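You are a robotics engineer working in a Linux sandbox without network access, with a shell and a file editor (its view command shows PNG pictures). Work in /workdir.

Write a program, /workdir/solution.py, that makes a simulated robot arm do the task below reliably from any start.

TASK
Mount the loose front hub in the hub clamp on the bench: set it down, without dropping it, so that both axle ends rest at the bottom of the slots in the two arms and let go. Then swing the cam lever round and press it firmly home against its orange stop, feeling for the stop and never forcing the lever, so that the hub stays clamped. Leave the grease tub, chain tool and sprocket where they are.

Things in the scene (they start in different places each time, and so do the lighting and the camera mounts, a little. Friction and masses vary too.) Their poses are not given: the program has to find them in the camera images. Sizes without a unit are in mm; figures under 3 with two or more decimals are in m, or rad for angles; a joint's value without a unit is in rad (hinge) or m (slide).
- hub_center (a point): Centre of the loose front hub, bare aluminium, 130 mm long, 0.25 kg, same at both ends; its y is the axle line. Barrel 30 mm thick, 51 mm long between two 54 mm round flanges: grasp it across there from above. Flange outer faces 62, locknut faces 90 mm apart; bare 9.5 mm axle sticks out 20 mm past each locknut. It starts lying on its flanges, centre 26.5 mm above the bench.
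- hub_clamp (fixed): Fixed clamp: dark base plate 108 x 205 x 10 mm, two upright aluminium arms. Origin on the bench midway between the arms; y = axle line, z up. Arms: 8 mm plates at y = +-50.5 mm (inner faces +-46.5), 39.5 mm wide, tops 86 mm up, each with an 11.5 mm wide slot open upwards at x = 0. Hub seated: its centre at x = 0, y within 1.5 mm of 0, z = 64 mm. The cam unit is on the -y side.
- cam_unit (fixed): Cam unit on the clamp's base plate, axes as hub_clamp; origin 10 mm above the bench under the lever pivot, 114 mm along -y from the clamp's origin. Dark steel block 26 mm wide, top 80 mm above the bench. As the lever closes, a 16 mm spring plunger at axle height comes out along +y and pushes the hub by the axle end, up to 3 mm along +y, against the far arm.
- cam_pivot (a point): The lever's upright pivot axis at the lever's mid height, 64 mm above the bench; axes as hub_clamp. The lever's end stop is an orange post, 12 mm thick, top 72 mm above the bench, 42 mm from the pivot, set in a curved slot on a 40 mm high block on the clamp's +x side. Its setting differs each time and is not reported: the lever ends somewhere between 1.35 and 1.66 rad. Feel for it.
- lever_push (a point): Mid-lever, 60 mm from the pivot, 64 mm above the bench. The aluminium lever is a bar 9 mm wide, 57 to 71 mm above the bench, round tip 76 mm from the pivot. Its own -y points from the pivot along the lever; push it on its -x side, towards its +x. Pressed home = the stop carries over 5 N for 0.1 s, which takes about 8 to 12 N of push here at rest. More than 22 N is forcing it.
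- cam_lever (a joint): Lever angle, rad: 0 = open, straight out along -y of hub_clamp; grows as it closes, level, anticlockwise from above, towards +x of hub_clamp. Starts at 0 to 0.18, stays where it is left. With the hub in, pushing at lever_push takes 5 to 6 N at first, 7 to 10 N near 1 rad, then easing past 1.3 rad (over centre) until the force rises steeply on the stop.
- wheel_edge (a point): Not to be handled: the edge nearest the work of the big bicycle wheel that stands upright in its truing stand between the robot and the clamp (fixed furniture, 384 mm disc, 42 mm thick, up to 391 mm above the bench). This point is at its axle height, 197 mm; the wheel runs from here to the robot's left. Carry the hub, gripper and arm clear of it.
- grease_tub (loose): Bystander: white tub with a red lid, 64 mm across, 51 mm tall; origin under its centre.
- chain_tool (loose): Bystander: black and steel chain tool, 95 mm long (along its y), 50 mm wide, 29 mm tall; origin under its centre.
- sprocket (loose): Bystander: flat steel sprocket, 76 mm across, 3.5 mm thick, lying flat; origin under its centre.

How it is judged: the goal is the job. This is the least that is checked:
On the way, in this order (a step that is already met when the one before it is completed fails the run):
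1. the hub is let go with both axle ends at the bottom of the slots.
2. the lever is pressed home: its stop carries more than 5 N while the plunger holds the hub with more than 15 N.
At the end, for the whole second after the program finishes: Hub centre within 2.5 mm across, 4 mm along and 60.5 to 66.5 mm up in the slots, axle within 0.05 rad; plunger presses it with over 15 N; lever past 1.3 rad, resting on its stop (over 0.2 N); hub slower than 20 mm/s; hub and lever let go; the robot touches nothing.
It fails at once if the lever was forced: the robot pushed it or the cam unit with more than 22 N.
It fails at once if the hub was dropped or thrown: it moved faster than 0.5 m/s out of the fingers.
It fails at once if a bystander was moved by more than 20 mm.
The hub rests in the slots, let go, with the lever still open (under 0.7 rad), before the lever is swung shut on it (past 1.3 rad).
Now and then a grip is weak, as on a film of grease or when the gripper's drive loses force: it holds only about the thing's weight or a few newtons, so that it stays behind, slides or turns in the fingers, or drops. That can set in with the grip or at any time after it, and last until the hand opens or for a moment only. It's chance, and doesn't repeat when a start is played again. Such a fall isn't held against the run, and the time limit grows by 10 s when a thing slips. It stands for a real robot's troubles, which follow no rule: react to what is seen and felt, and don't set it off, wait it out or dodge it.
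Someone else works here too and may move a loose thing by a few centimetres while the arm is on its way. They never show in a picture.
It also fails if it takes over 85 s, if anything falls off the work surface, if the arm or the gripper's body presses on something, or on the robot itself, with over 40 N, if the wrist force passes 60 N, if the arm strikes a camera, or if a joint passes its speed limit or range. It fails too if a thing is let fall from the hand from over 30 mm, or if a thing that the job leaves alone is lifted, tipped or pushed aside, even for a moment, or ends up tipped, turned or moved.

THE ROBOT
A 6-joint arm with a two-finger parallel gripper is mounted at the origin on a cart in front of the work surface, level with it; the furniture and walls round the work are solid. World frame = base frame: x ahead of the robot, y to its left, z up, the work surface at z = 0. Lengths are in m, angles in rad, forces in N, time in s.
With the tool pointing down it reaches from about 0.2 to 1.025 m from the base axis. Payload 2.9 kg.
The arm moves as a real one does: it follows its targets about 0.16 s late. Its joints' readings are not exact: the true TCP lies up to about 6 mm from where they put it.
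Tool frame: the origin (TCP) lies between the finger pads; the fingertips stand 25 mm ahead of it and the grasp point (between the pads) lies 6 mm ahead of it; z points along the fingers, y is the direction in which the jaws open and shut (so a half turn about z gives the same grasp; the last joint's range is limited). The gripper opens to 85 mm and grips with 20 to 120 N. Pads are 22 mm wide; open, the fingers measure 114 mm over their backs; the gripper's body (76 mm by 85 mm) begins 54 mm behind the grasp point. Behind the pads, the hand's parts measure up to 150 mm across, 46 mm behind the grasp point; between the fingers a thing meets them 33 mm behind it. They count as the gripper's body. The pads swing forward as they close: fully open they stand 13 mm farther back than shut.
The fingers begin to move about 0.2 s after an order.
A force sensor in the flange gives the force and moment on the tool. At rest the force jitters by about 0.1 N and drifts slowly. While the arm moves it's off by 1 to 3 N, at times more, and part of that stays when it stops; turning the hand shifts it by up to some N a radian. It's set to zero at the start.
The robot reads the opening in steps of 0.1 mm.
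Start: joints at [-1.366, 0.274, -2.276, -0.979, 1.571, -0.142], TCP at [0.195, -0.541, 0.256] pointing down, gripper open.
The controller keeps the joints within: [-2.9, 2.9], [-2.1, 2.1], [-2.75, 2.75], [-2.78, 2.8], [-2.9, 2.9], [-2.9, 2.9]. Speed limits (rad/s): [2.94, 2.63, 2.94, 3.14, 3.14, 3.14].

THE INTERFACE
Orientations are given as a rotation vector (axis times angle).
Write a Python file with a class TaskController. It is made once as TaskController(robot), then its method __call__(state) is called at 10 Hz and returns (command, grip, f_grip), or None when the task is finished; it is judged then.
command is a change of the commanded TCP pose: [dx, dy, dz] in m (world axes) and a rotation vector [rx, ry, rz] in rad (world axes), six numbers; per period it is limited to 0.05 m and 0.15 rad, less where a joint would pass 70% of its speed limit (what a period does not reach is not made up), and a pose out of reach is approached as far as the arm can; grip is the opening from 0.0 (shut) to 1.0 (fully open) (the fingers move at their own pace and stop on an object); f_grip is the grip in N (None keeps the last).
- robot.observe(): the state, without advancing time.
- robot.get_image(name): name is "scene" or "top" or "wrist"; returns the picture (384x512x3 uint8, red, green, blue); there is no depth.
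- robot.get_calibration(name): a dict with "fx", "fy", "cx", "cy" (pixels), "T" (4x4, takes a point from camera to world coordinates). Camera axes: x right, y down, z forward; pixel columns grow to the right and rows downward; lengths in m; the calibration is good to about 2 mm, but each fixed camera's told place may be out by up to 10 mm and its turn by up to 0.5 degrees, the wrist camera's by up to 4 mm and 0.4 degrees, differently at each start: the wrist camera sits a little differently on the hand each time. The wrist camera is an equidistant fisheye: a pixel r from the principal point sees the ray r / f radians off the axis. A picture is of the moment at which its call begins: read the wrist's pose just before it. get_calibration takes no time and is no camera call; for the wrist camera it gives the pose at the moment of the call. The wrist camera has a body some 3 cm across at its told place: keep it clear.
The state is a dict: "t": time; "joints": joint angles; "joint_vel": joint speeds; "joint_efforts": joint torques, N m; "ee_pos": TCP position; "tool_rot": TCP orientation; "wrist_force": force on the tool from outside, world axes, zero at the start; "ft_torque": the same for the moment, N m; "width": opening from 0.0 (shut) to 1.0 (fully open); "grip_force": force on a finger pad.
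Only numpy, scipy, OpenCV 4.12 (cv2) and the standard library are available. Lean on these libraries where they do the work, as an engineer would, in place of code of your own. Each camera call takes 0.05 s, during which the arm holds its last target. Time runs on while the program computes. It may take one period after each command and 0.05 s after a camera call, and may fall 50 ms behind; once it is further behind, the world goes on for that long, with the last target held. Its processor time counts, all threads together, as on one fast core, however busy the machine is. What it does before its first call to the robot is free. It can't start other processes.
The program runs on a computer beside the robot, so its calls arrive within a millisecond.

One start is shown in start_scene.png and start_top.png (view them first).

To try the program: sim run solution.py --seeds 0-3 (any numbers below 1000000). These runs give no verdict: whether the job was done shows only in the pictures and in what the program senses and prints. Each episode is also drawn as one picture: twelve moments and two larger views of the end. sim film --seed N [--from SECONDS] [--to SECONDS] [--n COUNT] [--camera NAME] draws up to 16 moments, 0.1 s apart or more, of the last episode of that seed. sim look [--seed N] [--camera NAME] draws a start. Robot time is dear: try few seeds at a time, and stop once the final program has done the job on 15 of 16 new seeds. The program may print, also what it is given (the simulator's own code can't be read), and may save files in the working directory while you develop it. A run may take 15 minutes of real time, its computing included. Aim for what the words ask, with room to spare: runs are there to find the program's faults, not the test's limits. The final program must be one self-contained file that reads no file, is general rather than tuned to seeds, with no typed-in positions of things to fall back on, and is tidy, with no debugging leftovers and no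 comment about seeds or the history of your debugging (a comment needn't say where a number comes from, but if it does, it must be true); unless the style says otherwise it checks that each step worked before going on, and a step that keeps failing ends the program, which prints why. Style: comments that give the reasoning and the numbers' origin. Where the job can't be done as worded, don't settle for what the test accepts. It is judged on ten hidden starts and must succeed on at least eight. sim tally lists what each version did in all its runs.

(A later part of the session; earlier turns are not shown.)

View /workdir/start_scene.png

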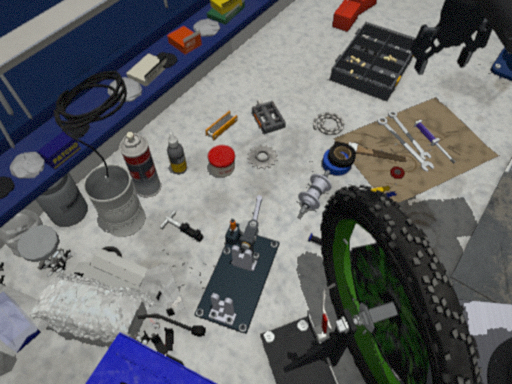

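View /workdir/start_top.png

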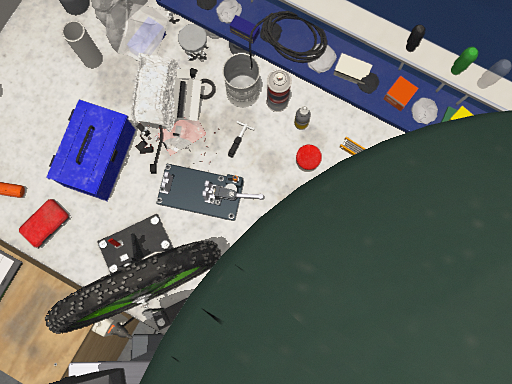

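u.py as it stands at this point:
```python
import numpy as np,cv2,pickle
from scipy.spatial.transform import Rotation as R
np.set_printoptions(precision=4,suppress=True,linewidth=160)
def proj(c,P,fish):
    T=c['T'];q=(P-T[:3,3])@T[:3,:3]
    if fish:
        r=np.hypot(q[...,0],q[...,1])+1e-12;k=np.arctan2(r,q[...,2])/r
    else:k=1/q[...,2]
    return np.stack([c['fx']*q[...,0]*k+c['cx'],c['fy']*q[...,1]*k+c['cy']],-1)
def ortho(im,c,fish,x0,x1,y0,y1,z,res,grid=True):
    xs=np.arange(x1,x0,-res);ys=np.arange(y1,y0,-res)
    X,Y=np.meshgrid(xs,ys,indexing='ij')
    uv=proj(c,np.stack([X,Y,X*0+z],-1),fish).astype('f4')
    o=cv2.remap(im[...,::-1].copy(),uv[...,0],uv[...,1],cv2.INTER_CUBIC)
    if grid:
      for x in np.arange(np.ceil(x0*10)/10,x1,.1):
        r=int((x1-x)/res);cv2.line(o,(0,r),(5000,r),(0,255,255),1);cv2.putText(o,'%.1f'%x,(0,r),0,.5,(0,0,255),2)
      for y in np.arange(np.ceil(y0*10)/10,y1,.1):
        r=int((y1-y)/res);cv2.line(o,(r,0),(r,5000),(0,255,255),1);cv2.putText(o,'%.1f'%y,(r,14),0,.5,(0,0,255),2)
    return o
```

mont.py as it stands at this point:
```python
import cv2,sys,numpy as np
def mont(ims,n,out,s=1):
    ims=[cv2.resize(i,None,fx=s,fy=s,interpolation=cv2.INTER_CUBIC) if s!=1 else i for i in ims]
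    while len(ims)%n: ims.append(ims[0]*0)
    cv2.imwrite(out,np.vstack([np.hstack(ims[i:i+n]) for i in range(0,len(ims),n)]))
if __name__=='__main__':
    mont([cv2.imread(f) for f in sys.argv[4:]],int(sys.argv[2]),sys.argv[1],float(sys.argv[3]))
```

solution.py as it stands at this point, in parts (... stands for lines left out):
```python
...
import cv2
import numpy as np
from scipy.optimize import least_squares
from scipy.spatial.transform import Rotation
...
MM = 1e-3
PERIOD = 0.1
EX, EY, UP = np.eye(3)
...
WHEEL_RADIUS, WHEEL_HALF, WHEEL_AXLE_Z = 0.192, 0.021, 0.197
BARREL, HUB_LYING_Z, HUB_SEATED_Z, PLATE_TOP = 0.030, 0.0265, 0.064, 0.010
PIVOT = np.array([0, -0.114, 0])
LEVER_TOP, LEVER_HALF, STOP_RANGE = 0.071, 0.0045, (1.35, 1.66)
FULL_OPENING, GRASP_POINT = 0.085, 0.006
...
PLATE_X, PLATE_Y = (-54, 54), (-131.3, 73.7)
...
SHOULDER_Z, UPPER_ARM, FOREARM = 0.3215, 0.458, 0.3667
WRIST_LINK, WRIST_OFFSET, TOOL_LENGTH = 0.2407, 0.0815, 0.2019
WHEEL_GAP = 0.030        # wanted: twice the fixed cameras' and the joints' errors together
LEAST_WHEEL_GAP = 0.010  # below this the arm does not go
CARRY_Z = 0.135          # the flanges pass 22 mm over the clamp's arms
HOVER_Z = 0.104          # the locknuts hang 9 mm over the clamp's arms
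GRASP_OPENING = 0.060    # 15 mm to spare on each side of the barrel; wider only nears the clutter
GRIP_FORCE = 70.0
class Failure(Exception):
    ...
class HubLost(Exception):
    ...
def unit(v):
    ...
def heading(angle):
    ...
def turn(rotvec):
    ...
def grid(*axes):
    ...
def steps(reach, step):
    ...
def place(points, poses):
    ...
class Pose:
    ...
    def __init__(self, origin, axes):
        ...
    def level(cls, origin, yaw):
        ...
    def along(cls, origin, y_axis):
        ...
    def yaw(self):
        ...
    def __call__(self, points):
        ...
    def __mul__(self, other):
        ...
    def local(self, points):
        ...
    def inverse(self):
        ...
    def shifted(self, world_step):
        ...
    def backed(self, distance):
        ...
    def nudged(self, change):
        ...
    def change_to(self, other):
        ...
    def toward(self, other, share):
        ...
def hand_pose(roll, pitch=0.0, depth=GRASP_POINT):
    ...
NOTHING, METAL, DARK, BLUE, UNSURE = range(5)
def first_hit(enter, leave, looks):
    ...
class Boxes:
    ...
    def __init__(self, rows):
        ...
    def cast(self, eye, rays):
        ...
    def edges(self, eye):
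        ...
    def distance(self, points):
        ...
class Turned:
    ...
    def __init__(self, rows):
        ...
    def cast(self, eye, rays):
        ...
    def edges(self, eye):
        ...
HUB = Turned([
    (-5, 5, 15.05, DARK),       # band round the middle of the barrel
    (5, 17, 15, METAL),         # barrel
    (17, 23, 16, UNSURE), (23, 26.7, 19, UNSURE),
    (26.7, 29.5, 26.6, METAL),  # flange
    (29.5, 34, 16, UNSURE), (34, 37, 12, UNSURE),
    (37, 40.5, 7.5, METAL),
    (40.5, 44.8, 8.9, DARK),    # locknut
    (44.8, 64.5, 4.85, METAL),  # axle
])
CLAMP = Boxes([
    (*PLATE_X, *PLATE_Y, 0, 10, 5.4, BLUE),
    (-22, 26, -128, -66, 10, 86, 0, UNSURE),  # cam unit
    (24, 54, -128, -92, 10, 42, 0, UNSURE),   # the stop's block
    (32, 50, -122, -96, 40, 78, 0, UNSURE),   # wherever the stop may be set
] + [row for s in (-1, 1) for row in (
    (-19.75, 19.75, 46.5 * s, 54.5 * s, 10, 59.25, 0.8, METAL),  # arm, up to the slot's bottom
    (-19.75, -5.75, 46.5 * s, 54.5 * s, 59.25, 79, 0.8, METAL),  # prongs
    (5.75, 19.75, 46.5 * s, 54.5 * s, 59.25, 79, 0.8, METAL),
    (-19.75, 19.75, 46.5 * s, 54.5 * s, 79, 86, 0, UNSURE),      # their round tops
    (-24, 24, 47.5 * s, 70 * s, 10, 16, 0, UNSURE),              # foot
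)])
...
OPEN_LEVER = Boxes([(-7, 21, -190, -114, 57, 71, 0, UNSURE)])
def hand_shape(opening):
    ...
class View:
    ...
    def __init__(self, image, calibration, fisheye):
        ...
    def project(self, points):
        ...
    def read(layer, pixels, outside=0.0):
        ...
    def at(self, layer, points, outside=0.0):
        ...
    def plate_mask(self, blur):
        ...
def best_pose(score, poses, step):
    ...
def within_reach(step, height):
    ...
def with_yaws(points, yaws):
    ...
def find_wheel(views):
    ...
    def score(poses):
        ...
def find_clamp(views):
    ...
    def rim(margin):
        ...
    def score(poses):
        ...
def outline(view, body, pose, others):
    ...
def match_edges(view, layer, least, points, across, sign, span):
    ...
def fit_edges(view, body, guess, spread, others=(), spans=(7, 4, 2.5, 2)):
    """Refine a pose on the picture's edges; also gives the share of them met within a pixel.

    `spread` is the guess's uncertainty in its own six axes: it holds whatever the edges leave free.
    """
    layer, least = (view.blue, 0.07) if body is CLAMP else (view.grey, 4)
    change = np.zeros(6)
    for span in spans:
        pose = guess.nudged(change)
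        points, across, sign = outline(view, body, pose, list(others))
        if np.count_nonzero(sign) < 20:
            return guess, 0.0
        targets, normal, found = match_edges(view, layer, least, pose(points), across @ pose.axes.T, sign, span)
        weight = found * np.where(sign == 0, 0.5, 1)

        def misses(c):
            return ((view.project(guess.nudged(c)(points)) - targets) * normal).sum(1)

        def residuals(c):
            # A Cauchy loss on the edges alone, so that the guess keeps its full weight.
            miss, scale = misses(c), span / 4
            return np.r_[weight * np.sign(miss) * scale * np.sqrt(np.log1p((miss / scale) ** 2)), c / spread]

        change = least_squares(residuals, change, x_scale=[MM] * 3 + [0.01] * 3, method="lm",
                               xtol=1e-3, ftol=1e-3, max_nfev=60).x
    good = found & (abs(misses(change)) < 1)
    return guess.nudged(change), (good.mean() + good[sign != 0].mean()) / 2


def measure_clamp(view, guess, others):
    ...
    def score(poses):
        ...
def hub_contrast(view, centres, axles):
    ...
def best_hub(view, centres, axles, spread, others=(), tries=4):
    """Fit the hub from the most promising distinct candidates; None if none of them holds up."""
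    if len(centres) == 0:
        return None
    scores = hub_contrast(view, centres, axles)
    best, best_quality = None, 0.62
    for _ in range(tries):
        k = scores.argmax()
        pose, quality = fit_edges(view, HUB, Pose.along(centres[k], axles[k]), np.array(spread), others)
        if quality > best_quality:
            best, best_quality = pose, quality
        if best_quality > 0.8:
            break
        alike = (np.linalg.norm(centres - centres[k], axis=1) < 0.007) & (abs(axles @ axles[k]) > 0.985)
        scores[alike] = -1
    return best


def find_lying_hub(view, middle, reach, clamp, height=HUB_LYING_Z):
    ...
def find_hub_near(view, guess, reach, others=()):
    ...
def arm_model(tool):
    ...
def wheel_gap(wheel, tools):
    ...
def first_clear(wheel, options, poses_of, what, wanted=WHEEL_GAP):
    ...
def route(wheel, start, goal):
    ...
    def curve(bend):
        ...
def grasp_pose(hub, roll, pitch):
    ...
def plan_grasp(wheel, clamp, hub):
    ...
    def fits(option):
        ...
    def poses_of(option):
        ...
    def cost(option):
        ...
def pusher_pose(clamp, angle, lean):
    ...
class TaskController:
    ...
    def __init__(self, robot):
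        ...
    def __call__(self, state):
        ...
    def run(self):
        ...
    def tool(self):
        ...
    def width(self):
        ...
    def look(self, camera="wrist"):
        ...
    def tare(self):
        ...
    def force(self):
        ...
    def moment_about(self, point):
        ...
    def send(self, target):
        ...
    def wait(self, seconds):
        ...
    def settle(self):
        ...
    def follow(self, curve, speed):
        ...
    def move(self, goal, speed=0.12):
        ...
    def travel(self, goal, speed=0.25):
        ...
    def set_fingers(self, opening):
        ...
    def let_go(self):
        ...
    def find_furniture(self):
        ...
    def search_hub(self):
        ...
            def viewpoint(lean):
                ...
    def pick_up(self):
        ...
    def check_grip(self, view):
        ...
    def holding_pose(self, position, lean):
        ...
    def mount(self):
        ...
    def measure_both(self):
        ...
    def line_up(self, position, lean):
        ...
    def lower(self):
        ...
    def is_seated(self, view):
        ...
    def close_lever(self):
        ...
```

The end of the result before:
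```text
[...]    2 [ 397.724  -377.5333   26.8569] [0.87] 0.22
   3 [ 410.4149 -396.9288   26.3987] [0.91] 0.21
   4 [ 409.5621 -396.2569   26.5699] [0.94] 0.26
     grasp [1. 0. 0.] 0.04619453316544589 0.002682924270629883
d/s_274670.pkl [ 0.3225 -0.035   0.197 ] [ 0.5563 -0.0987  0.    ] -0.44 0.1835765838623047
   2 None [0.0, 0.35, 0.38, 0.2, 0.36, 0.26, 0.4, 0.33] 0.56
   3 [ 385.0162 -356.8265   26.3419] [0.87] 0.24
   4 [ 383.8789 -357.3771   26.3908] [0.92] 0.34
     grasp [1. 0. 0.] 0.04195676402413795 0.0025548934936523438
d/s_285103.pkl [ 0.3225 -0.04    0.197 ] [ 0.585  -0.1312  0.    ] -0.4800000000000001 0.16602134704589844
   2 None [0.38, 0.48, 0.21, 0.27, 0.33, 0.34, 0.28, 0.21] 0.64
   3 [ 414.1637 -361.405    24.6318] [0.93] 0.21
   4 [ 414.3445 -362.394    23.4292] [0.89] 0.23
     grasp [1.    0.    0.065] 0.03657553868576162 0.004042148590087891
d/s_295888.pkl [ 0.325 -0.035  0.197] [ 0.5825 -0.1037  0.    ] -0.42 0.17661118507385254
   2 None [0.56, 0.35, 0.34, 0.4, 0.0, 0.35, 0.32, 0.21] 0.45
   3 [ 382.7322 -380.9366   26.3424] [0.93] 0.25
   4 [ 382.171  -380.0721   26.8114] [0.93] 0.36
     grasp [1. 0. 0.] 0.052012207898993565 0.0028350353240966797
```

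```bash
cd /workdir; sed -i 's/best, best_quality = None, 0.62/best, best_quality = None, 0.7/; s/np.count_nonzero(sign) < 20/np.count_nonzero(sign) < 40/' solution.py; cat solution.py devtail.py > dev.py; sim run dev.py --seeds 0
```

```text
seed 0: ran (43.14 s, 0.84 s of it while the program computed)
  peaks (forces smoothed over 0.04 s; joint_speed as a share of its limit): {'wrist_N': 24.86, 'joint_speed': 0.48}
  printed:
    /workdir/d/f_298673.pkl
    0.0 find_furniture mingap 217 {}
    0.4 search_hub mingap 217 {}
      2.1 im2 hub q0.90 [ 411.45 -377.47   26.58] yaw -1.257 tilt [0.01 1.29] inclamp [ -18.18 -287.77   26.58] ax [657.5  753.45   1.29]
    2.1 pick_up mingap 54 {'lean': 0.0}
      4.0 im3 hub q0.92 [ 411.86 -377.73   26.49] yaw -1.258 tilt [-0.   -0.67] inclamp [ -17.7  -287.78   26.49] ax [658.17 752.87  -0.67]
      4.9 im4 hub q0.95 [ 411.8  -377.52   26.29] yaw -1.258 tilt [0.   1.66] inclamp [ -17.86 -287.63   26.29] ax [657.66 753.31   1.66]
      8.2 im5 hub q0.96 [ 411.99 -376.99   43.47] yaw -1.256 tilt [0.01 4.55] inclamp [ -17.97 -287.08   43.47] ax [656.57 754.25   4.55]
    9.2 mount mingap 39 {'roll': 0.0, 'pitch': 0.07}
      11.8 im6 hub q0.97 [ 575.24 -140.86  135.74] yaw -0.539 tilt [-0.   -0.05] inclamp [  0.65  -0.61 135.74] ax [  -0.79 1000.     -0.05]
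      11.8 im6 clamp q1.00 [ 569.38 -135.62   -1.4 ] yaw -0.490 tilt [-2.83  1.11] 
      12.9 im7 hub q0.97 [ 569.64 -136.07  103.18] yaw -0.489 tilt [ 0.   -0.55] inclamp [  0.14  -0.16 104.59] ax [  -0.53 1000.     -1.66]
      12.9 im7 clamp q0.99 [ 569.2  -135.6    -0.95] yaw -0.492 tilt [-2.93  1.02] 
      20.9 im8 clamp q0.98 [ 569.2  -135.43   -1.58] yaw -0.491 tilt [-0.15  0.28] 
      20.9 im8 hub q0.92 [ 570.16 -136.52   63.46] yaw -0.494 tilt [-0.01  4.7 ] inclamp [ 1.35 -0.5  65.04] ax [  2.77 999.99   4.42]
    20.9 close_lever mingap 24 {'lean': 0.6}
      41.7 im9 clamp q0.87 [ 569.49 -134.97   -0.62] yaw -0.496 tilt [0.11 0.09] 
      41.7 im9 hub q0.00 [ 568.06 -137.61   68.38] yaw -0.496 tilt [0.   0.09] inclamp [-0. -3. 69.] ax [  -0. 1000.    0.]
      41.7 im9 hub q0.00 [ 565.42 -136.18   58.38] yaw -0.496 tilt [0.   0.09] inclamp [-3. -3. 59.] ax [  -0. 1000.    0.]
      41.7 im9 hub q0.00 [ 568.28 -130.91   63.38] yaw -0.496 tilt [0.   0.09] inclamp [-3.  3. 64.] ax [  -0. 1000.    0.]
      41.7 im9 hub q0.00 [ 573.55 -133.77   58.39] yaw -0.496 tilt [0.   0.09] inclamp [ 3.  3. 59.] ax [  -0. 1000.    0.]
    Giving up at 41.7 s: the hub is not seated after clamping.
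    41.7  mingap 24 {'lean': 0.71, 'angle': 1.58}
seed 0 drawn, picture: /workdir/pics/film_18_0.png
1 run
```

View /workdir/pics/film_18_0.png

```bash
cd /workdir; cat > lg.py <<'E'
from u import *
import sys
from mont import mont
np.set_printoptions(precision=1,suppress=True,linewidth=160,formatter={'float':lambda x:'%6.1f'%x})
D,L,F=pickle.load(open(sys.argv[1],'rb'))
k=int(sys.argv[4]) if len(sys.argv)>4 else 1
for l in L[::k]:
    if float(sys.argv[2])<=l['t']<=float(sys.argv[3]):
        o,A=l['cl'];print('%.1f'%l['t'],l['ph'][-22:].ljust(22),(l['ee_pos']-o)@A*1e3,(l['cmd']-l['ee_pos'])@A*1e3,l['F']@A,'|%.1f|'%np.linalg.norm(l['F']),'w%.1f g%.0f'%(l['width']*85,l['grip_force']),'a%.3f'%l.get('angle',0))
mont([d[1][...,::-1] for d in D[2:]],4,'a.png')
E
python3 lg.py d/f_298673.pkl 5 8.5 2;python3 lg.py d/f_298673.pkl 13 20; python3 lg.py d/f_298673.pkl 25 38 2;python3 lg.py d/f_298673.pkl 38 41 
```

View /workdir/a.png

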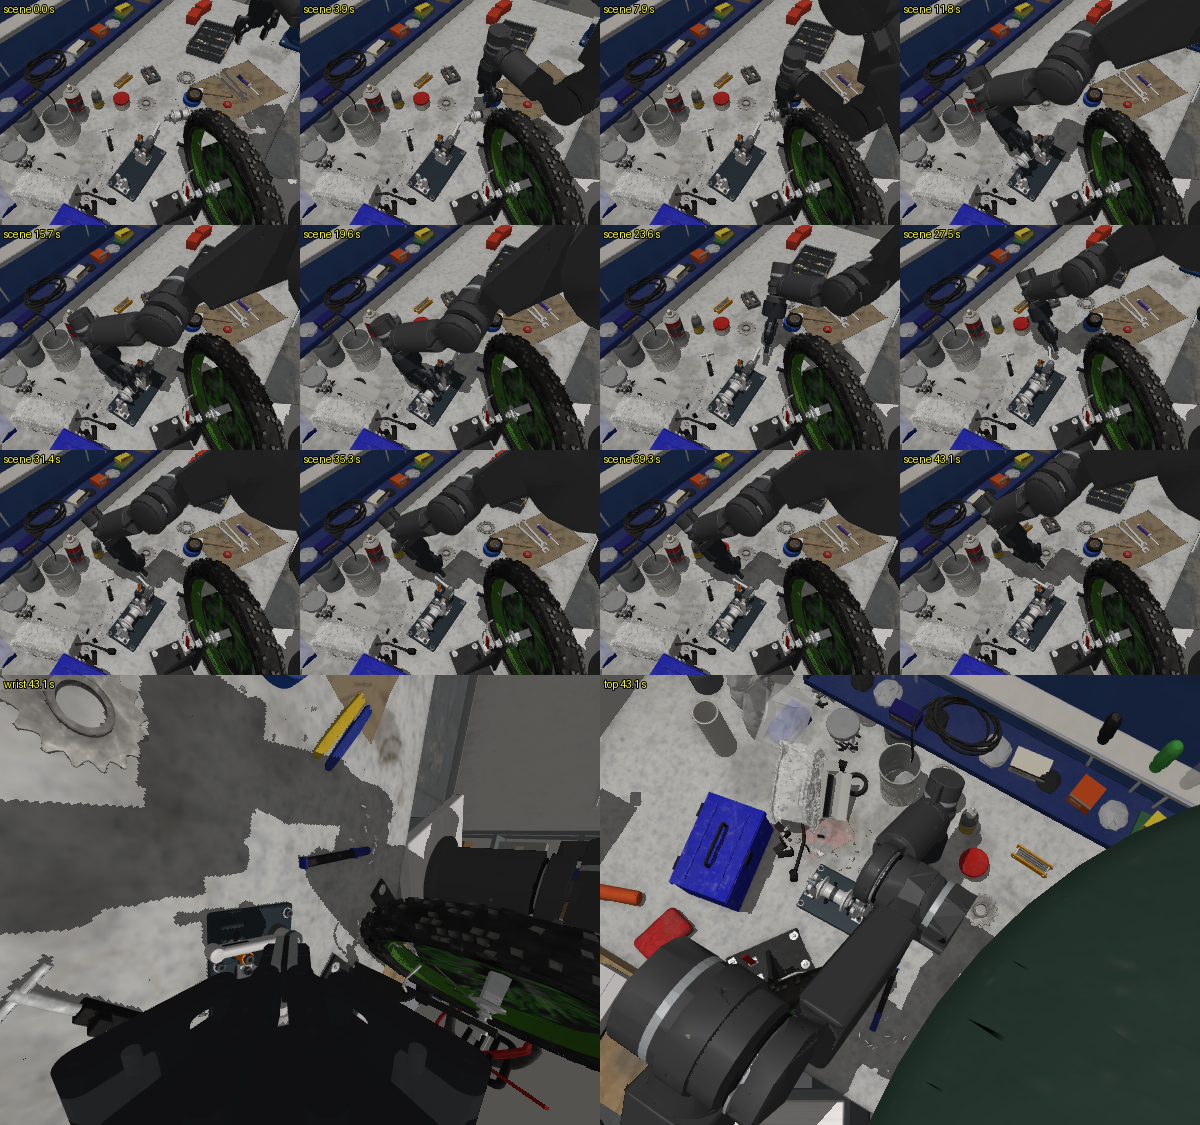

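```text
5.0 pick_up/tare           [ -20.5 -290.4   79.9] [   0.5   -0.0    0.5] [   0.0    0.0    0.0] |0.0| w60.0 g0 a0.000
5.2 pick_up                [ -20.1 -290.3   80.0] [   0.2   -0.1   -0.5] [   0.1   -0.1    0.3] |0.3| w60.0 g0 a0.000
5.4 pick_up                [ -19.6 -290.4   80.5] [  -0.1    0.3   -6.3] [   0.1   -0.0   -0.2] |0.2| w60.0 g0 a0.000
5.6 pick_up                [ -17.6 -290.9   80.6] [  -1.8    1.3  -15.1] [  -0.1    0.2    0.6] |0.6| w60.0 g0 a0.000
5.8 pick_up                [ -18.8 -290.1   69.1] [  -0.3    1.0  -13.9] [   0.5    0.5    0.1] |0.7| w60.0 g0 a0.000
6.0 pick_up                [ -18.9 -289.4   58.0] [   0.3    0.8  -12.5] [   0.3    0.7    0.5] |0.9| w60.0 g0 a0.000
6.2 pick_up                [ -18.6 -289.0   48.0] [   0.2    0.8   -9.9] [   0.4   -0.2    0.5] |0.6| w60.0 g0 a0.000
6.4 pick_up                [ -18.4 -288.6   40.0] [   0.1    0.6   -4.7] [   0.2    0.2    0.5] |0.6| w60.0 g0 a0.000
6.6 pick_up/settle         [ -18.3 -288.5   36.0] [  -0.0    0.4   -0.7] [   0.1    0.4    0.6] |0.7| w60.0 g0 a0.000
6.8 pick_up/set_fingers    [ -18.1 -288.5   35.8] [  -0.2    0.4   -0.6] [  -0.3    0.5    0.6] |0.8| w60.0 g0 a0.000
7.0 pick_up/set_fingers    [ -18.1 -288.5   35.9] [  -0.2    0.4   -0.6] [   0.3    0.2    0.3] |0.5| w46.9 g0 a0.000
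7.2 pick_up/set_fingers    [ -17.7 -288.6   36.2] [  -0.5    0.6   -1.0] [  -1.7    1.7    5.0] |5.5| w27.8 g69 a0.000
7.4 pick_up/move           [ -17.7 -288.6   36.2] [  -0.5    0.6    4.2] [   0.6    0.5   -1.3] |1.5| w29.3 g17 a0.000
7.6 pick_up/move           [ -18.4 -288.4   35.7] [   0.1    0.3   14.4] [   0.8    0.8   -0.6] |1.3| w29.5 g9 a0.000
7.8 pick_up/move           [ -16.3 -289.2   46.8] [  -2.0    1.1    8.4] [   0.5    0.5   -2.6] |2.7| w27.5 g73 a0.000
8.0 pick_up/settle         [ -17.1 -288.9   56.0] [  -1.2    0.8   -0.7] [   0.5    0.2   -2.8] |2.9| w27.5 g73 a0.000
8.2 pick_up/move           [ -17.5 -288.5   56.2] [  -0.8    0.4    2.2] [   0.6    0.4   -2.8] |2.9| w27.5 g73 a0.000
8.5 pick_up/move           [ -18.7 -288.0   56.1] [   0.5   -0.1   22.9] [   0.7    0.3   -3.4] |3.5| w27.5 g73 a0.000
13.1 mount/line_up/move     [   8.7   -0.7  113.8] [  -0.5    0.1   -0.3] [  -8.9    1.2   -0.1] |8.9| w27.5 g73 a0.000
13.2 mount/line_up/move     [   8.7   -0.7  113.8] [  -0.5    0.1   -0.2] [  -8.7    1.3   -0.2] |8.8| w27.5 g73 a0.000
13.3 mount/lower/tare       [   8.7   -0.7  113.8] [  -0.5    0.1   -0.2] [  -8.9    1.2   -0.0] |9.0| w27.5 g73 a0.000
13.4 mount/lower/tare       [   8.7   -0.7  113.8] [  -0.5    0.1   -0.2] [  -8.5    1.2    0.1] |8.6| w27.5 g73 a0.000
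13.5 mount/lower/tare       [   8.1   -0.8  113.5] [   0.0    0.2    0.1] [  -9.4    1.1   -0.2] |9.5| w27.5 g73 a0.000
13.6 mount/lower            [   7.9   -0.8  113.4] [   0.3    0.2   -0.5] [  -0.1    0.0   -0.1] |0.1| w27.5 g73 a0.000
13.7 mount/lower            [   7.9   -0.8  113.4] [   0.3    0.2   -1.3] [  -0.0    0.2    0.2] |0.3| w27.5 g73 a0.000
13.8 mount/lower            [   7.9   -0.8  113.4] [   0.3    0.2   -2.1] [  -0.2   -0.1   -0.2] |0.3| w27.5 g73 a0.000
13.9 mount/lower            [   8.5   -0.8  113.5] [  -0.4    0.1   -3.1] [  -0.3    0.3   -0.1] |0.4| w27.5 g73 a0.000
14.0 mount/lower            [   9.0   -0.7  113.6] [  -0.9    0.1   -3.9] [  -0.6   -0.2    0.4] |0.8| w27.5 g73 a0.000
14.1 mount/lower            [   8.9   -0.7  112.3] [  -0.8    0.1   -3.5] [  -0.5   -0.2    0.0] |0.5| w27.5 g73 a0.000
14.2 mount/lower            [   8.1   -0.8  110.6] [  -0.0    0.2   -2.6] [  -0.1   -0.4   -0.1] |0.4| w27.5 g73 a0.000
14.3 mount/lower            [   7.9   -0.8  109.5] [   0.1    0.2   -2.2] [  -0.3    0.0   -0.2] |0.4| w27.5 g73 a0.000
14.4 mount/lower            [   8.1   -0.8  108.8] [  -0.1    0.2   -2.4] [  -0.1   -0.5   -0.1] |0.5| w27.5 g73 a0.000
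14.5 mount/lower            [   8.2   -0.5  108.1] [  -0.2   -0.1   -2.5] [   0.0   -0.2   -0.0] |0.2| w27.5 g73 a0.000
14.6 mount/lower            [   8.2   -0.5  107.3] [  -0.1   -0.1   -2.5] [  -0.2   -0.3   -0.4] |0.5| w27.5 g73 a0.000
14.7 mount/lower            [   8.1   -0.5  106.5] [  -0.1   -0.1   -2.5] [  -0.1   -0.2   -0.4] |0.5| w27.5 g73 a0.000
14.8 mount/lower            [   8.2   -0.5  105.7] [  -0.1   -0.1   -2.4] [  -0.0   -0.3   -0.2] |0.4| w27.5 g73 a0.000
14.9 mount/lower            [   8.1   -0.5  104.9] [  -0.1   -0.1   -2.4] [   0.1   -0.3    0.1] |0.3| w27.5 g73 a0.000
15.0 mount/lower            [   8.1   -0.5  104.1] [  -0.1   -0.1   -2.4] [   0.0   -0.0   -0.1] |0.1| w27.5 g73 a0.000
15.1 mount/lower            [   8.1   -0.5  103.3] [  -0.1   -0.1   -2.4] [  -0.4   -0.2    0.2] |0.5| w27.5 g73 a0.000
15.2 mount/lower            [   8.2   -0.5  102.5] [  -0.1   -0.1   -2.4] [  -0.2   -0.1    0.2] |0.3| w27.5 g73 a0.000
15.3 mount/lower            [   8.1   -0.5  101.7] [  -0.1   -0.1   -2.4] [  -0.2   -0.2    0.0] |0.2| w27.5 g73 a0.000
15.4 mount/lower            [   8.1   -0.5  100.9] [  -0.1   -0.1   -2.4] [  -0.0   -0.5   -0.1] |0.5| w27.5 g73 a0.000
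15.5 mount/lower            [   8.1   -0.5  100.1] [  -0.1   -0.1   -2.4] [  -0.3   -0.5   -0.1] |0.6| w27.5 g73 a0.000
15.6 mount/lower            [   8.1   -0.5   99.3] [  -0.1   -0.1   -2.4] [   0.0   -0.6   -0.0] |0.6| w27.5 g73 a0.000
15.7 mount/lower            [   8.1   -0.5   98.5] [  -0.1   -0.1   -2.4] [   0.2   -0.1   -0.3] |0.4| w27.5 g73 a0.000
15.8 mount/lower            [   8.1   -0.7   97.7] [  -0.1    0.1   -2.4] [   0.1    0.4   -0.4] |0.6| w27.5 g73 a0.000
15.9 mount/lower            [   8.2   -1.0   96.9] [  -0.2    0.4   -2.4] [  -0.2    0.0   -0.2] |0.3| w27.5 g73 a0.000
16.0 mount/lower            [   8.3   -1.1   96.1] [  -0.3    0.5   -2.4] [  -0.5    0.1   -0.0] |0.5| w27.5 g73 a0.000
16.1 mount/lower            [   8.3   -1.1   95.3] [  -0.3    0.5   -2.4] [  -0.3    0.2    0.0] |0.4| w27.5 g73 a0.000
16.2 mount/lower            [   8.2   -0.9   94.5] [  -0.3    0.3   -2.5] [   0.1    0.2   -0.3] |0.4| w27.5 g73 a0.000
16.3 mount/lower            [   8.2   -0.9   93.7] [  -0.3    0.3   -2.5] [  -0.3   -0.2    0.0] |0.3| w27.5 g73 a0.000
16.4 mount/lower            [   8.2   -0.9   92.9] [  -0.3    0.3   -2.5] [  -0.5   -0.4    0.2] |0.6| w27.5 g73 a0.000
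16.5 mount/lower            [   8.2   -0.9   92.1] [  -0.3    0.3   -2.5] [  -0.0   -0.0   -0.2] |0.2| w27.5 g73 a0.000
16.6 mount/lower            [   8.2   -0.9   91.3] [  -0.3    0.3   -2.5] [  -0.1   -0.1   -0.3] |0.3| w27.5 g73 a0.000
16.7 mount/lower            [   8.2   -0.9   90.5] [  -0.3    0.3   -2.5] [  -0.6    0.1   -0.3] |0.7| w27.5 g73 a0.000
16.8 mount/lower            [   8.2   -0.9   89.7] [  -0.3    0.3   -2.5] [  -0.1   -0.2   -0.7] |0.8| w27.5 g73 a0.000
16.9 mount/lower            [   8.2   -0.9   88.9] [  -0.3    0.3   -2.5] [   0.4   -0.1   -0.2] |0.5| w27.5 g73 a0.000
17.0 mount/lower            [   8.1   -0.9   88.1] [  -0.2    0.3   -2.5] [   0.3   -0.4   -0.1] |0.5| w27.5 g73 a0.000
17.1 mount/lower            [   8.1   -0.9   87.3] [  -0.2    0.3   -2.5] [   0.1   -0.1    0.5] |0.5| w27.5 g73 a0.000
17.2 mount/lower            [   8.2   -0.9   86.5] [  -0.3    0.3   -2.5] [  -0.0   -0.1    0.1] |0.1| w27.5 g73 a0.000
17.3 mount/lower            [   8.2   -0.9   85.7] [  -0.3    0.3   -2.5] [   0.1   -0.5   -0.1] |0.5| w27.5 g73 a0.000
17.4 mount/lower            [   8.2   -0.9   84.9] [  -0.2    0.3   -2.5] [   0.4   -0.5   -0.1] |0.6| w27.5 g73 a0.000
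17.5 mount/lower            [   8.2   -0.9   84.1] [  -0.2    0.3   -2.5] [   0.2   -0.8   -0.4] |0.9| w27.5 g73 a0.000
17.6 mount/lower            [   8.2   -0.9   83.3] [  -0.3    0.3   -2.5] [  -0.2   -0.4   -0.7] |0.8| w27.5 g73 a0.000
17.7 mount/lower            [   8.2   -0.9   82.5] [  -0.3    0.3   -2.5] [  -0.4   -0.5   -0.7] |0.9| w27.5 g73 a0.000
17.8 mount/lower            [   8.2   -0.9   81.7] [  -0.3    0.3   -2.5] [  -0.5   -0.3   -0.3] |0.7| w27.5 g73 a0.000
17.9 mount/lower            [   8.2   -0.9   80.9] [  -0.3    0.3   -2.5] [  -0.5    0.3   -0.3] |0.6| w27.5 g73 a0.000
18.0 mount/lower            [   8.2   -0.9   80.1] [  -0.3    0.3   -2.5] [  -0.2    0.1    0.1] |0.2| w27.5 g73 a0.000
18.1 mount/lower            [   8.1   -0.9   79.3] [  -0.3    0.3   -2.5] [  -0.2   -0.1    0.3] |0.4| w27.5 g73 a0.000
18.2 mount/lower            [   8.1   -0.9   78.5] [  -0.3    0.3   -2.5] [  -0.1   -0.3   -0.1] |0.3| w27.5 g73 a0.000
18.3 mount/lower            [   8.1   -0.9   77.7] [  -0.3    0.3   -2.5] [   0.2   -0.0   -0.2] |0.3| w27.5 g73 a0.000
18.4 mount/lower            [   8.1   -0.9   76.9] [  -0.3    0.3   -2.5] [   0.2   -0.5    0.1] |0.5| w27.5 g73 a0.000
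18.5 mount/lower            [   8.1   -1.1   76.1] [  -0.2    0.5   -2.5] [   0.2   -0.2    0.2] |0.4| w27.5 g73 a0.000
18.6 mount/lower            [   8.1   -1.2   75.3] [  -0.3    0.5   -2.4] [  -0.1   -0.2    0.4] |0.5| w27.5 g73 a0.000
18.7 mount/lower            [   8.2   -1.2   74.5] [  -0.3    0.5   -2.4] [  -0.5   -0.2    0.5] |0.7| w27.5 g73 a0.000
18.8 mount/lower            [   8.4   -1.1   73.9] [   0.0    0.0    0.0] [  -5.1   -1.1   20.7] |21.3| w27.5 g75 a0.000
18.9 unt/let_go/set_fingers [   8.7   -1.1   73.8] [  -0.3   -0.0    0.1] [  -6.3   -1.2   27.4] |28.2| w27.5 g75 a0.000
19.0 unt/let_go/set_fingers [   8.7   -1.1   73.8] [  -0.3   -0.0    0.1] [  -5.6   -1.4   27.0] |27.6| w27.5 g75 a0.000
19.1 unt/let_go/set_fingers [   8.7   -1.1   73.8] [  -0.3   -0.0    0.1] [  -5.6   -1.4   27.0] |27.6| w27.5 g75 a0.000
19.2 unt/let_go/set_fingers [   8.6   -1.1   73.7] [  -0.3   -0.0    0.2] [  -0.2   -0.1    3.0] |3.0| w40.7 g0 a0.000
19.3 unt/let_go/set_fingers [   8.6   -1.4   73.7] [  -0.3    0.2    0.2] [  -0.2   -0.4    2.7] |2.7| w55.4 g0 a0.000
19.4 unt/let_go/set_fingers [   8.6   -1.4   73.7] [  -0.3    0.3    0.2] [  -0.3    0.0    2.8] |2.8| w60.0 g0 a0.000
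19.5 mount/let_go/move      [   8.6   -1.4   73.7] [   1.3    0.1    2.5] [   0.0   -0.2    2.7] |2.7| w60.0 g0 a0.000
19.6 mount/let_go/move      [   8.4   -1.4   73.6] [   5.6   -0.3    8.4] [  -0.2    0.1    2.7] |2.7| w60.0 g0 a0.000
19.7 mount/let_go/move      [   6.4   -1.6   73.1] [  13.1   -0.8   17.0] [  -0.2   -0.4    2.8] |2.8| w60.0 g0 a0.000
19.8 mount/let_go/move      [   6.5   -1.5   74.2] [  18.9   -1.4   24.7] [  -1.3   -0.3    1.9] |2.3| w60.0 g0 a0.000
19.9 mount/let_go/move      [  12.7   -1.3   81.0] [  18.2   -2.3   25.9] [  -1.0   -0.4    2.1] |2.3| w60.0 g0 a0.000
20.0 mount/let_go/move      [  21.3   -1.7   92.2] [  13.7   -2.4   20.6] [   0.2    0.3    2.7] |2.8| w60.0 g0 a0.000
25.0 close_lever            [ -22.2 -180.3   82.2] [   4.7    0.9   -0.6] [  -0.3    0.2   -1.0] |1.1| w0.0 g0 a-0.050
25.2 close_lever            [ -18.0 -180.2   82.8] [   4.4   -0.1   -1.2] [  -0.3   -0.4   -0.5] |0.7| w0.0 g0 a0.010
25.4 close_lever            [ -14.3 -180.4   82.0] [   4.8   -0.6   -0.4] [  -1.0    0.3   -0.3] |1.1| w0.0 g0 a0.070
25.6 close_lever            [ -10.3 -181.1   82.0] [   4.8   -0.4   -0.4] [  -0.8   -0.2   -0.4] |0.9| w0.0 g0 a0.130
25.8 close_lever            [  -6.2 -181.6   82.1] [   4.8   -0.1   -0.4] [  -0.5    0.1   -0.2] |0.6| w0.0 g0 a0.190
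26.0 close_lever            [  -2.9 -181.9   81.7] [   5.6    0.2   -0.0] [  -4.7   -0.9    0.0] |4.8| w-0.0 g2 a0.250
26.2 close_lever            [   1.6 -181.9   81.9] [   5.1    0.6   -0.3] [  -5.6   -1.1   -1.9] |6.0| w-0.0 g2 a0.310
26.4 close_lever            [   5.8 -181.7   82.0] [   4.9    0.8   -0.3] [  -5.2   -1.7   -2.0] |5.8| w-0.0 g2 a0.370
26.6 close_lever            [   9.9 -181.2   82.0] [   4.8    1.1   -0.4] [  -5.7   -0.9   -2.4] |6.2| w-0.0 g2 a0.430
26.8 close_lever            [  13.9 -180.5   82.0] [   4.7    1.4   -0.4] [  -5.7   -1.5   -2.2] |6.3| w-0.0 g2 a0.490
27.0 close_lever            [  17.9 -179.6   82.1] [   4.6    1.7   -0.4] [  -5.3   -1.3   -1.7] |5.7| w-0.0 g2 a0.550
27.2 close_lever            [  21.7 -178.4   82.0] [   4.5    2.0   -0.4] [  -5.6   -1.0   -2.5] |6.2| w-0.0 g2 a0.610
27.4 close_lever            [  25.5 -177.0   82.0] [   4.5    2.3   -0.4] [  -5.7   -1.7   -1.9] |6.2| w-0.0 g2 a0.670
27.6 close_lever            [  29.1 -175.5   82.0] [   4.5    2.7   -0.3] [  -7.0   -2.6   -2.7] |8.0| w-0.0 g2 a0.730
27.8 close_lever            [  32.6 -173.8   81.9] [   4.4    3.1   -0.3] [  -7.9   -3.3   -2.9] |9.0| w-0.0 g3 a0.790
28.0 close_lever            [  36.0 -171.9   81.9] [   4.4    3.5   -0.2] [  -7.6   -4.2   -2.4] |9.0| w-0.0 g3 a0.850
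28.2 close_lever            [  39.3 -169.7   81.9] [   4.2    3.9   -0.2] [  -8.0   -5.3   -3.3] |10.1| w-0.0 g3 a0.910
28.4 close_lever            [  42.5 -167.3   81.8] [   4.0    4.2   -0.2] [  -8.0   -5.9   -3.1] |10.4| w-0.0 g3 a0.970
28.6 close_lever            [  45.6 -164.7   81.8] [   3.8    4.4   -0.2] [  -7.9   -5.9   -2.8] |10.3| w-0.0 g3 a1.030
28.8 close_lever            [  48.6 -161.9   81.9] [   3.5    4.7   -0.2] [  -7.8   -6.3   -3.5] |10.6| w-0.0 g3 a1.090
29.0 close_lever            [  51.3 -158.9   81.9] [   3.3    4.9   -0.2] [  -7.6   -6.3   -2.9] |10.3| w-0.0 g3 a1.150
29.2 close_lever            [  53.6 -155.7   81.9] [   2.0    3.6   -0.2] [  -5.5   -7.6   -2.9] |9.8| w-0.0 g3 a1.184
29.4 close_lever            [  55.4 -152.9   81.9] [   0.5    1.2   -0.3] [  -5.0   -6.4   -2.7] |8.6| w-0.0 g3 a1.192
29.6 close_lever            [  55.7 -152.8   81.9] [   0.4    1.5   -0.2] [  -6.7   -7.9   -3.4] |10.9| w-0.0 g3 a1.200
29.8 close_lever            [  56.0 -152.3   81.9] [   0.3    1.5   -0.3] [  -7.5   -6.7   -3.5] |10.7| w-0.0 g3 a1.208
30.0 close_lever            [  56.4 -152.0   81.9] [   0.2    1.6   -0.3] [  -6.9   -4.6   -2.4] |8.6| w-0.0 g3 a1.216
30.2 close_lever            [  56.5 -151.5   81.9] [   0.3    1.6   -0.3] [  -6.8   -6.0   -3.0] |9.6| w-0.0 g3 a1.224
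30.4 close_lever            [  56.6 -151.3   81.9] [   0.3    1.8   -0.3] [  -6.6   -6.9   -3.0] |10.1| w-0.0 g3 a1.232
30.6 close_lever            [  56.9 -150.9   81.9] [   0.3    1.8   -0.3] [  -6.0   -4.7   -2.3] |8.0| w-0.0 g3 a1.240
30.8 close_lever            [  57.1 -150.4   81.9] [   0.2    1.9   -0.3] [  -7.3   -5.7   -2.7] |9.7| w-0.0 g3 a1.248
31.0 close_lever            [  57.2 -150.1   81.9] [   0.3    2.0   -0.3] [  -7.2   -7.0   -3.2] |10.6| w-0.0 g3 a1.256
31.2 close_lever            [  57.4 -149.7   81.9] [   0.3    2.1   -0.3] [  -6.4   -5.2   -3.1] |8.8| w-0.0 g3 a1.264
31.4 close_lever            [  57.6 -149.4   81.9] [   0.3    2.2   -0.2] [  -7.7   -7.2   -3.5] |11.1| w-0.0 g4 a1.272
31.6 close_lever            [  57.8 -148.9   82.0] [   0.3    2.2   -0.3] [  -6.7   -6.2   -3.5] |9.8| w-0.0 g3 a1.280
31.8 close_lever            [  57.8 -148.7   81.9] [   0.4    2.4   -0.3] [  -7.0   -7.2   -3.5] |10.6| w-0.0 g4 a1.288
32.0 close_lever            [  58.8 -148.1   82.4] [  -0.4    2.3   -0.8] [  -3.0   -5.0    3.1] |6.5| w-0.0 g3 a1.296
32.2 close_lever            [  59.2 -147.9   82.6] [  -0.6    2.5   -1.0] [  -4.1   -6.0    3.0] |7.9| w-0.0 g4 a1.304
32.4 close_lever            [  59.4 -147.6   82.7] [  -0.7    2.7   -1.1] [  -5.0   -6.7    2.1] |8.6| w-0.0 g4 a1.312
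32.6 close_lever            [  59.5 -147.3   82.9] [  -0.6    2.9   -1.2] [  -4.2   -7.8    1.0] |8.9| w-0.0 g4 a1.320
32.8 close_lever            [  59.7 -146.9   83.0] [  -0.7    2.9   -1.4] [  -4.7   -6.8    0.6] |8.3| w-0.0 g4 a1.328
33.0 close_lever            [  59.8 -146.6   83.1] [  -0.7    3.0   -1.5] [  -5.3   -6.9    0.4] |8.7| w-0.0 g4 a1.336
33.2 close_lever            [  59.9 -146.1   82.8] [  -0.6    3.1   -1.1] [  -3.6   -8.0    3.8] |9.5| w-0.0 g5 a1.344
33.4 close_lever            [  60.2 -145.8   82.7] [  -0.8    3.2   -1.1] [  -5.2   -8.3    5.3] |11.1| w-0.0 g5 a1.352
33.6 close_lever            [  60.3 -145.4   82.8] [  -0.7    3.2   -1.2] [  -4.7   -7.8    3.4] |9.7| w-0.0 g5 a1.360
33.8 close_lever            [  60.5 -144.9   83.0] [  -0.8    3.2   -1.3] [  -4.4   -7.9    2.8] |9.5| w-0.0 g5 a1.368
34.0 close_lever            [  60.7 -144.3   83.1] [  -0.8    3.1   -1.4] [  -5.3   -7.3    1.6] |9.2| w-0.0 g4 a1.376
34.2 close_lever            [  60.8 -143.9   83.2] [  -0.8    3.2   -1.6] [  -4.5   -6.6    0.2] |8.0| w-0.0 g4 a1.384
34.4 close_lever            [  60.9 -143.6   82.9] [  -0.7    3.4   -1.2] [  -3.9   -8.3    4.1] |10.1| w-0.0 g5 a1.392
34.6 close_lever            [  61.0 -143.0   82.7] [  -0.8    3.2   -1.1] [  -3.4   -7.6    6.1] |10.3| w-0.0 g5 a1.400
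34.8 close_lever            [  61.2 -142.5   82.9] [  -0.9    3.2   -1.3] [  -3.7   -7.4    4.3] |9.4| w-0.0 g5 a1.408
35.0 close_lever            [  61.3 -142.0   83.0] [  -0.8    3.2   -1.3] [  -3.8   -7.8    2.7] |9.1| w-0.0 g5 a1.416
35.2 close_lever            [  61.5 -141.6   83.1] [  -0.9    3.2   -1.4] [  -4.2   -6.9    1.6] |8.2| w-0.0 g4 a1.424
35.4 close_lever            [  61.5 -141.1   83.1] [  -0.8    3.2   -1.5] [  -2.5   -7.8    1.0] |8.2| w-0.0 g4 a1.432
35.6 close_lever            [  61.7 -140.6   83.2] [  -0.9    3.2   -1.6] [  -3.5   -7.8   -0.9] |8.6| w-0.0 g4 a1.440
35.8 close_lever            [  61.8 -140.3   82.8] [  -0.9    3.4   -1.2] [  -3.3   -8.0    4.5] |9.7| w-0.0 g5 a1.448
36.0 close_lever            [  62.0 -139.6   82.8] [  -1.1    3.2   -1.2] [  -3.3   -5.3    4.9] |8.0| w-0.0 g3 a1.456
36.2 close_lever            [  62.0 -139.2   82.9] [  -1.0    3.3   -1.3] [  -2.4   -8.3    3.9] |9.4| w-0.0 g5 a1.464
36.4 close_lever            [  62.2 -138.7   83.0] [  -1.0    3.3   -1.4] [  -3.2   -8.6    2.2] |9.4| w-0.0 g5 a1.472
36.6 close_lever            [  62.3 -138.2   83.0] [  -1.1    3.3   -1.4] [  -4.4   -7.2    2.1] |8.7| w-0.0 g4 a1.480
36.8 close_lever            [  62.4 -137.8   83.1] [  -1.1    3.3   -1.5] [  -3.4   -8.0    0.8] |8.8| w-0.0 g4 a1.488
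37.0 close_lever            [  62.4 -137.3   83.2] [  -1.1    3.3   -1.6] [  -2.5   -5.6   -0.5] |6.2| w-0.0 g3 a1.496
37.2 close_lever            [  62.4 -136.8   83.2] [  -1.0    3.2   -1.6] [  -1.4   -5.6    0.2] |5.8| w-0.0 g3 a1.504
37.4 close_lever            [  62.5 -136.4   83.2] [  -1.0    3.4   -1.6] [  -1.1   -9.0   -0.5] |9.0| w-0.0 g4 a1.512
37.6 close_lever            [  62.8 -135.9   82.8] [  -1.2    3.3   -1.2] [  -2.3   -7.7    3.8] |8.9| w-0.0 g4 a1.520
37.8 close_lever            [  62.8 -135.3   82.8] [  -1.2    3.2   -1.2] [  -1.5   -8.4    4.0] |9.4| w-0.0 g4 a1.528
38.0 close_lever            [  62.8 -134.9   82.8] [  -1.1    3.3   -1.2] [  -0.7   -8.4    3.7] |9.2| w-0.0 g4 a1.536
38.1 close_lever            [  62.8 -134.6   82.8] [  -1.1    3.2   -1.2] [  -0.2   -8.6    4.0] |9.5| w-0.0 g4 a1.540
38.2 close_lever            [  62.9 -134.4   82.9] [  -1.1    3.3   -1.3] [  -1.0   -6.1    2.1] |6.5| w-0.0 g3 a1.544
38.3 close_lever            [  62.9 -134.1   83.0] [  -1.2    3.3   -1.4] [  -1.0   -7.5    0.7] |7.6| w-0.0 g4 a1.548
38.4 close_lever            [  62.9 -133.9   83.0] [  -1.1    3.3   -1.4] [  -0.5   -6.0    1.4] |6.2| w-0.0 g3 a1.552
38.5 close_lever            [  62.9 -133.6   83.0] [  -1.1    3.3   -1.4] [  -0.8   -8.4    1.5] |8.6| w-0.0 g4 a1.556
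38.6 close_lever            [  62.9 -133.4   83.0] [  -1.1    3.2   -1.4] [  -0.3   -7.7    1.0] |7.8| w-0.0 g4 a1.560
38.7 close_lever            [  62.9 -133.2   83.0] [  -1.1    3.3   -1.4] [  -0.9   -8.0    1.7] |8.2| w-0.0 g4 a1.564
38.8 close_lever            [  62.9 -132.9   83.0] [  -1.1    3.2   -1.4] [   0.8   -8.1    1.4] |8.2| w-0.0 g4 a1.568
38.9 close_lever            [  63.1 -132.8   83.1] [  -1.2    3.4   -1.5] [  -2.7   -9.1   -1.7] |9.6| w-0.0 g5 a1.572
39.0 close_lever            [  63.0 -132.6   83.1] [  -1.1    3.5   -1.5] [  -1.5  -10.0   -1.5] |10.2| w-0.0 g5 a1.576
39.1 close_lever            [  63.1 -132.6   83.1] [  -1.1    3.7   -1.5] [  -2.0  -11.2   -1.7] |11.5| w-0.0 g6 a1.580
39.2 close_lever            [  63.1 -132.5   83.1] [  -1.1    3.8   -1.5] [  -2.1  -12.4   -2.1] |12.8| w-0.0 g6 a1.584
39.3 close_lever            [  63.0 -132.4   83.1] [  -1.1    3.8   -1.5] [  -1.8  -13.8   -2.1] |14.1| w-0.0 g7 a1.584
39.4 close_lever            [  63.1 -132.4   83.1] [  -1.1    3.7   -1.5] [  -1.3  -15.1   -2.1] |15.3| w-0.0 g7 a1.584
39.5 close_lever            [  63.0 -132.3   83.1] [  -1.1    3.7   -1.5] [  -1.4  -15.4   -2.3] |15.7| w-0.0 g8 a1.584
39.6 close_lever            [  63.0 -132.3   83.1] [  -1.1    3.7   -1.5] [  -1.5  -15.3   -2.2] |15.5| w-0.0 g8 a1.584
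39.7 close_lever            [  63.0 -132.3   83.1] [  -1.1    3.7   -1.5] [  -1.5  -15.3   -2.1] |15.5| w-0.0 g8 a1.584
39.8 close_lever            [  63.1 -132.3   83.1] [  -1.1    3.7   -1.5] [  -1.4  -15.1   -2.3] |15.4| w-0.0 g8 a1.584
39.9 close_lever/move       [  63.1 -132.3   83.1] [  -1.2    3.2   -1.5] [  -1.4  -15.2   -1.9] |15.4| w-0.0 g8 a1.584
40.0 close_lever/move       [  63.1 -132.3   83.1] [  -1.4    1.9   -1.5] [  -1.6  -15.1   -2.3] |15.4| w-0.0 g8 a1.584
40.1 close_lever/move       [  63.1 -132.3   83.1] [  -1.6    0.1   -1.5] [  -1.4  -15.2   -2.4] |15.4| w-0.0 g8 a1.584
40.2 close_lever/move       [  63.1 -132.3   83.1] [  -1.9   -1.8   -1.5] [  -1.4  -15.2   -2.3] |15.4| w-0.0 g8 a1.584
40.3 close_lever/move       [  63.0 -132.3   83.1] [  -2.1   -3.6   -1.5] [  -1.3  -15.3   -2.4] |15.5| w-0.0 g8 a1.584
40.4 close_lever/move       [  63.0 -132.4   83.1] [  -2.3   -4.9   -1.5] [  -1.5  -15.2   -2.0] |15.4| w-0.0 g8 a1.584
40.5 close_lever/move       [  63.1 -132.8   83.1] [  -2.4   -4.9   -1.5] [  -1.8   -3.8   -0.2] |4.2| w-0.0 g2 a1.584
40.6 close_lever/move       [  63.1 -133.5   83.1] [  -2.4   -4.2    1.1] [  -0.1    0.6   -0.2] |0.6| w-0.0 g0 a1.584
40.7 close_lever/move       [  63.1 -135.1   83.1] [  -2.4   -2.6    7.9] [  -0.2    0.1   -0.2] |0.3| w-0.0 g0 a1.584
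40.8 close_lever/move       [  63.1 -136.7   83.1] [  -2.4   -1.0   17.5] [  -0.2    0.5   -0.6] |0.8| w-0.0 g0 a1.584
40.9 close_lever/move       [  61.1 -137.4   83.9] [  -0.4   -0.3   27.7] [  -0.2    0.5   -1.3] |1.4| w-0.0 g0 a1.584
```

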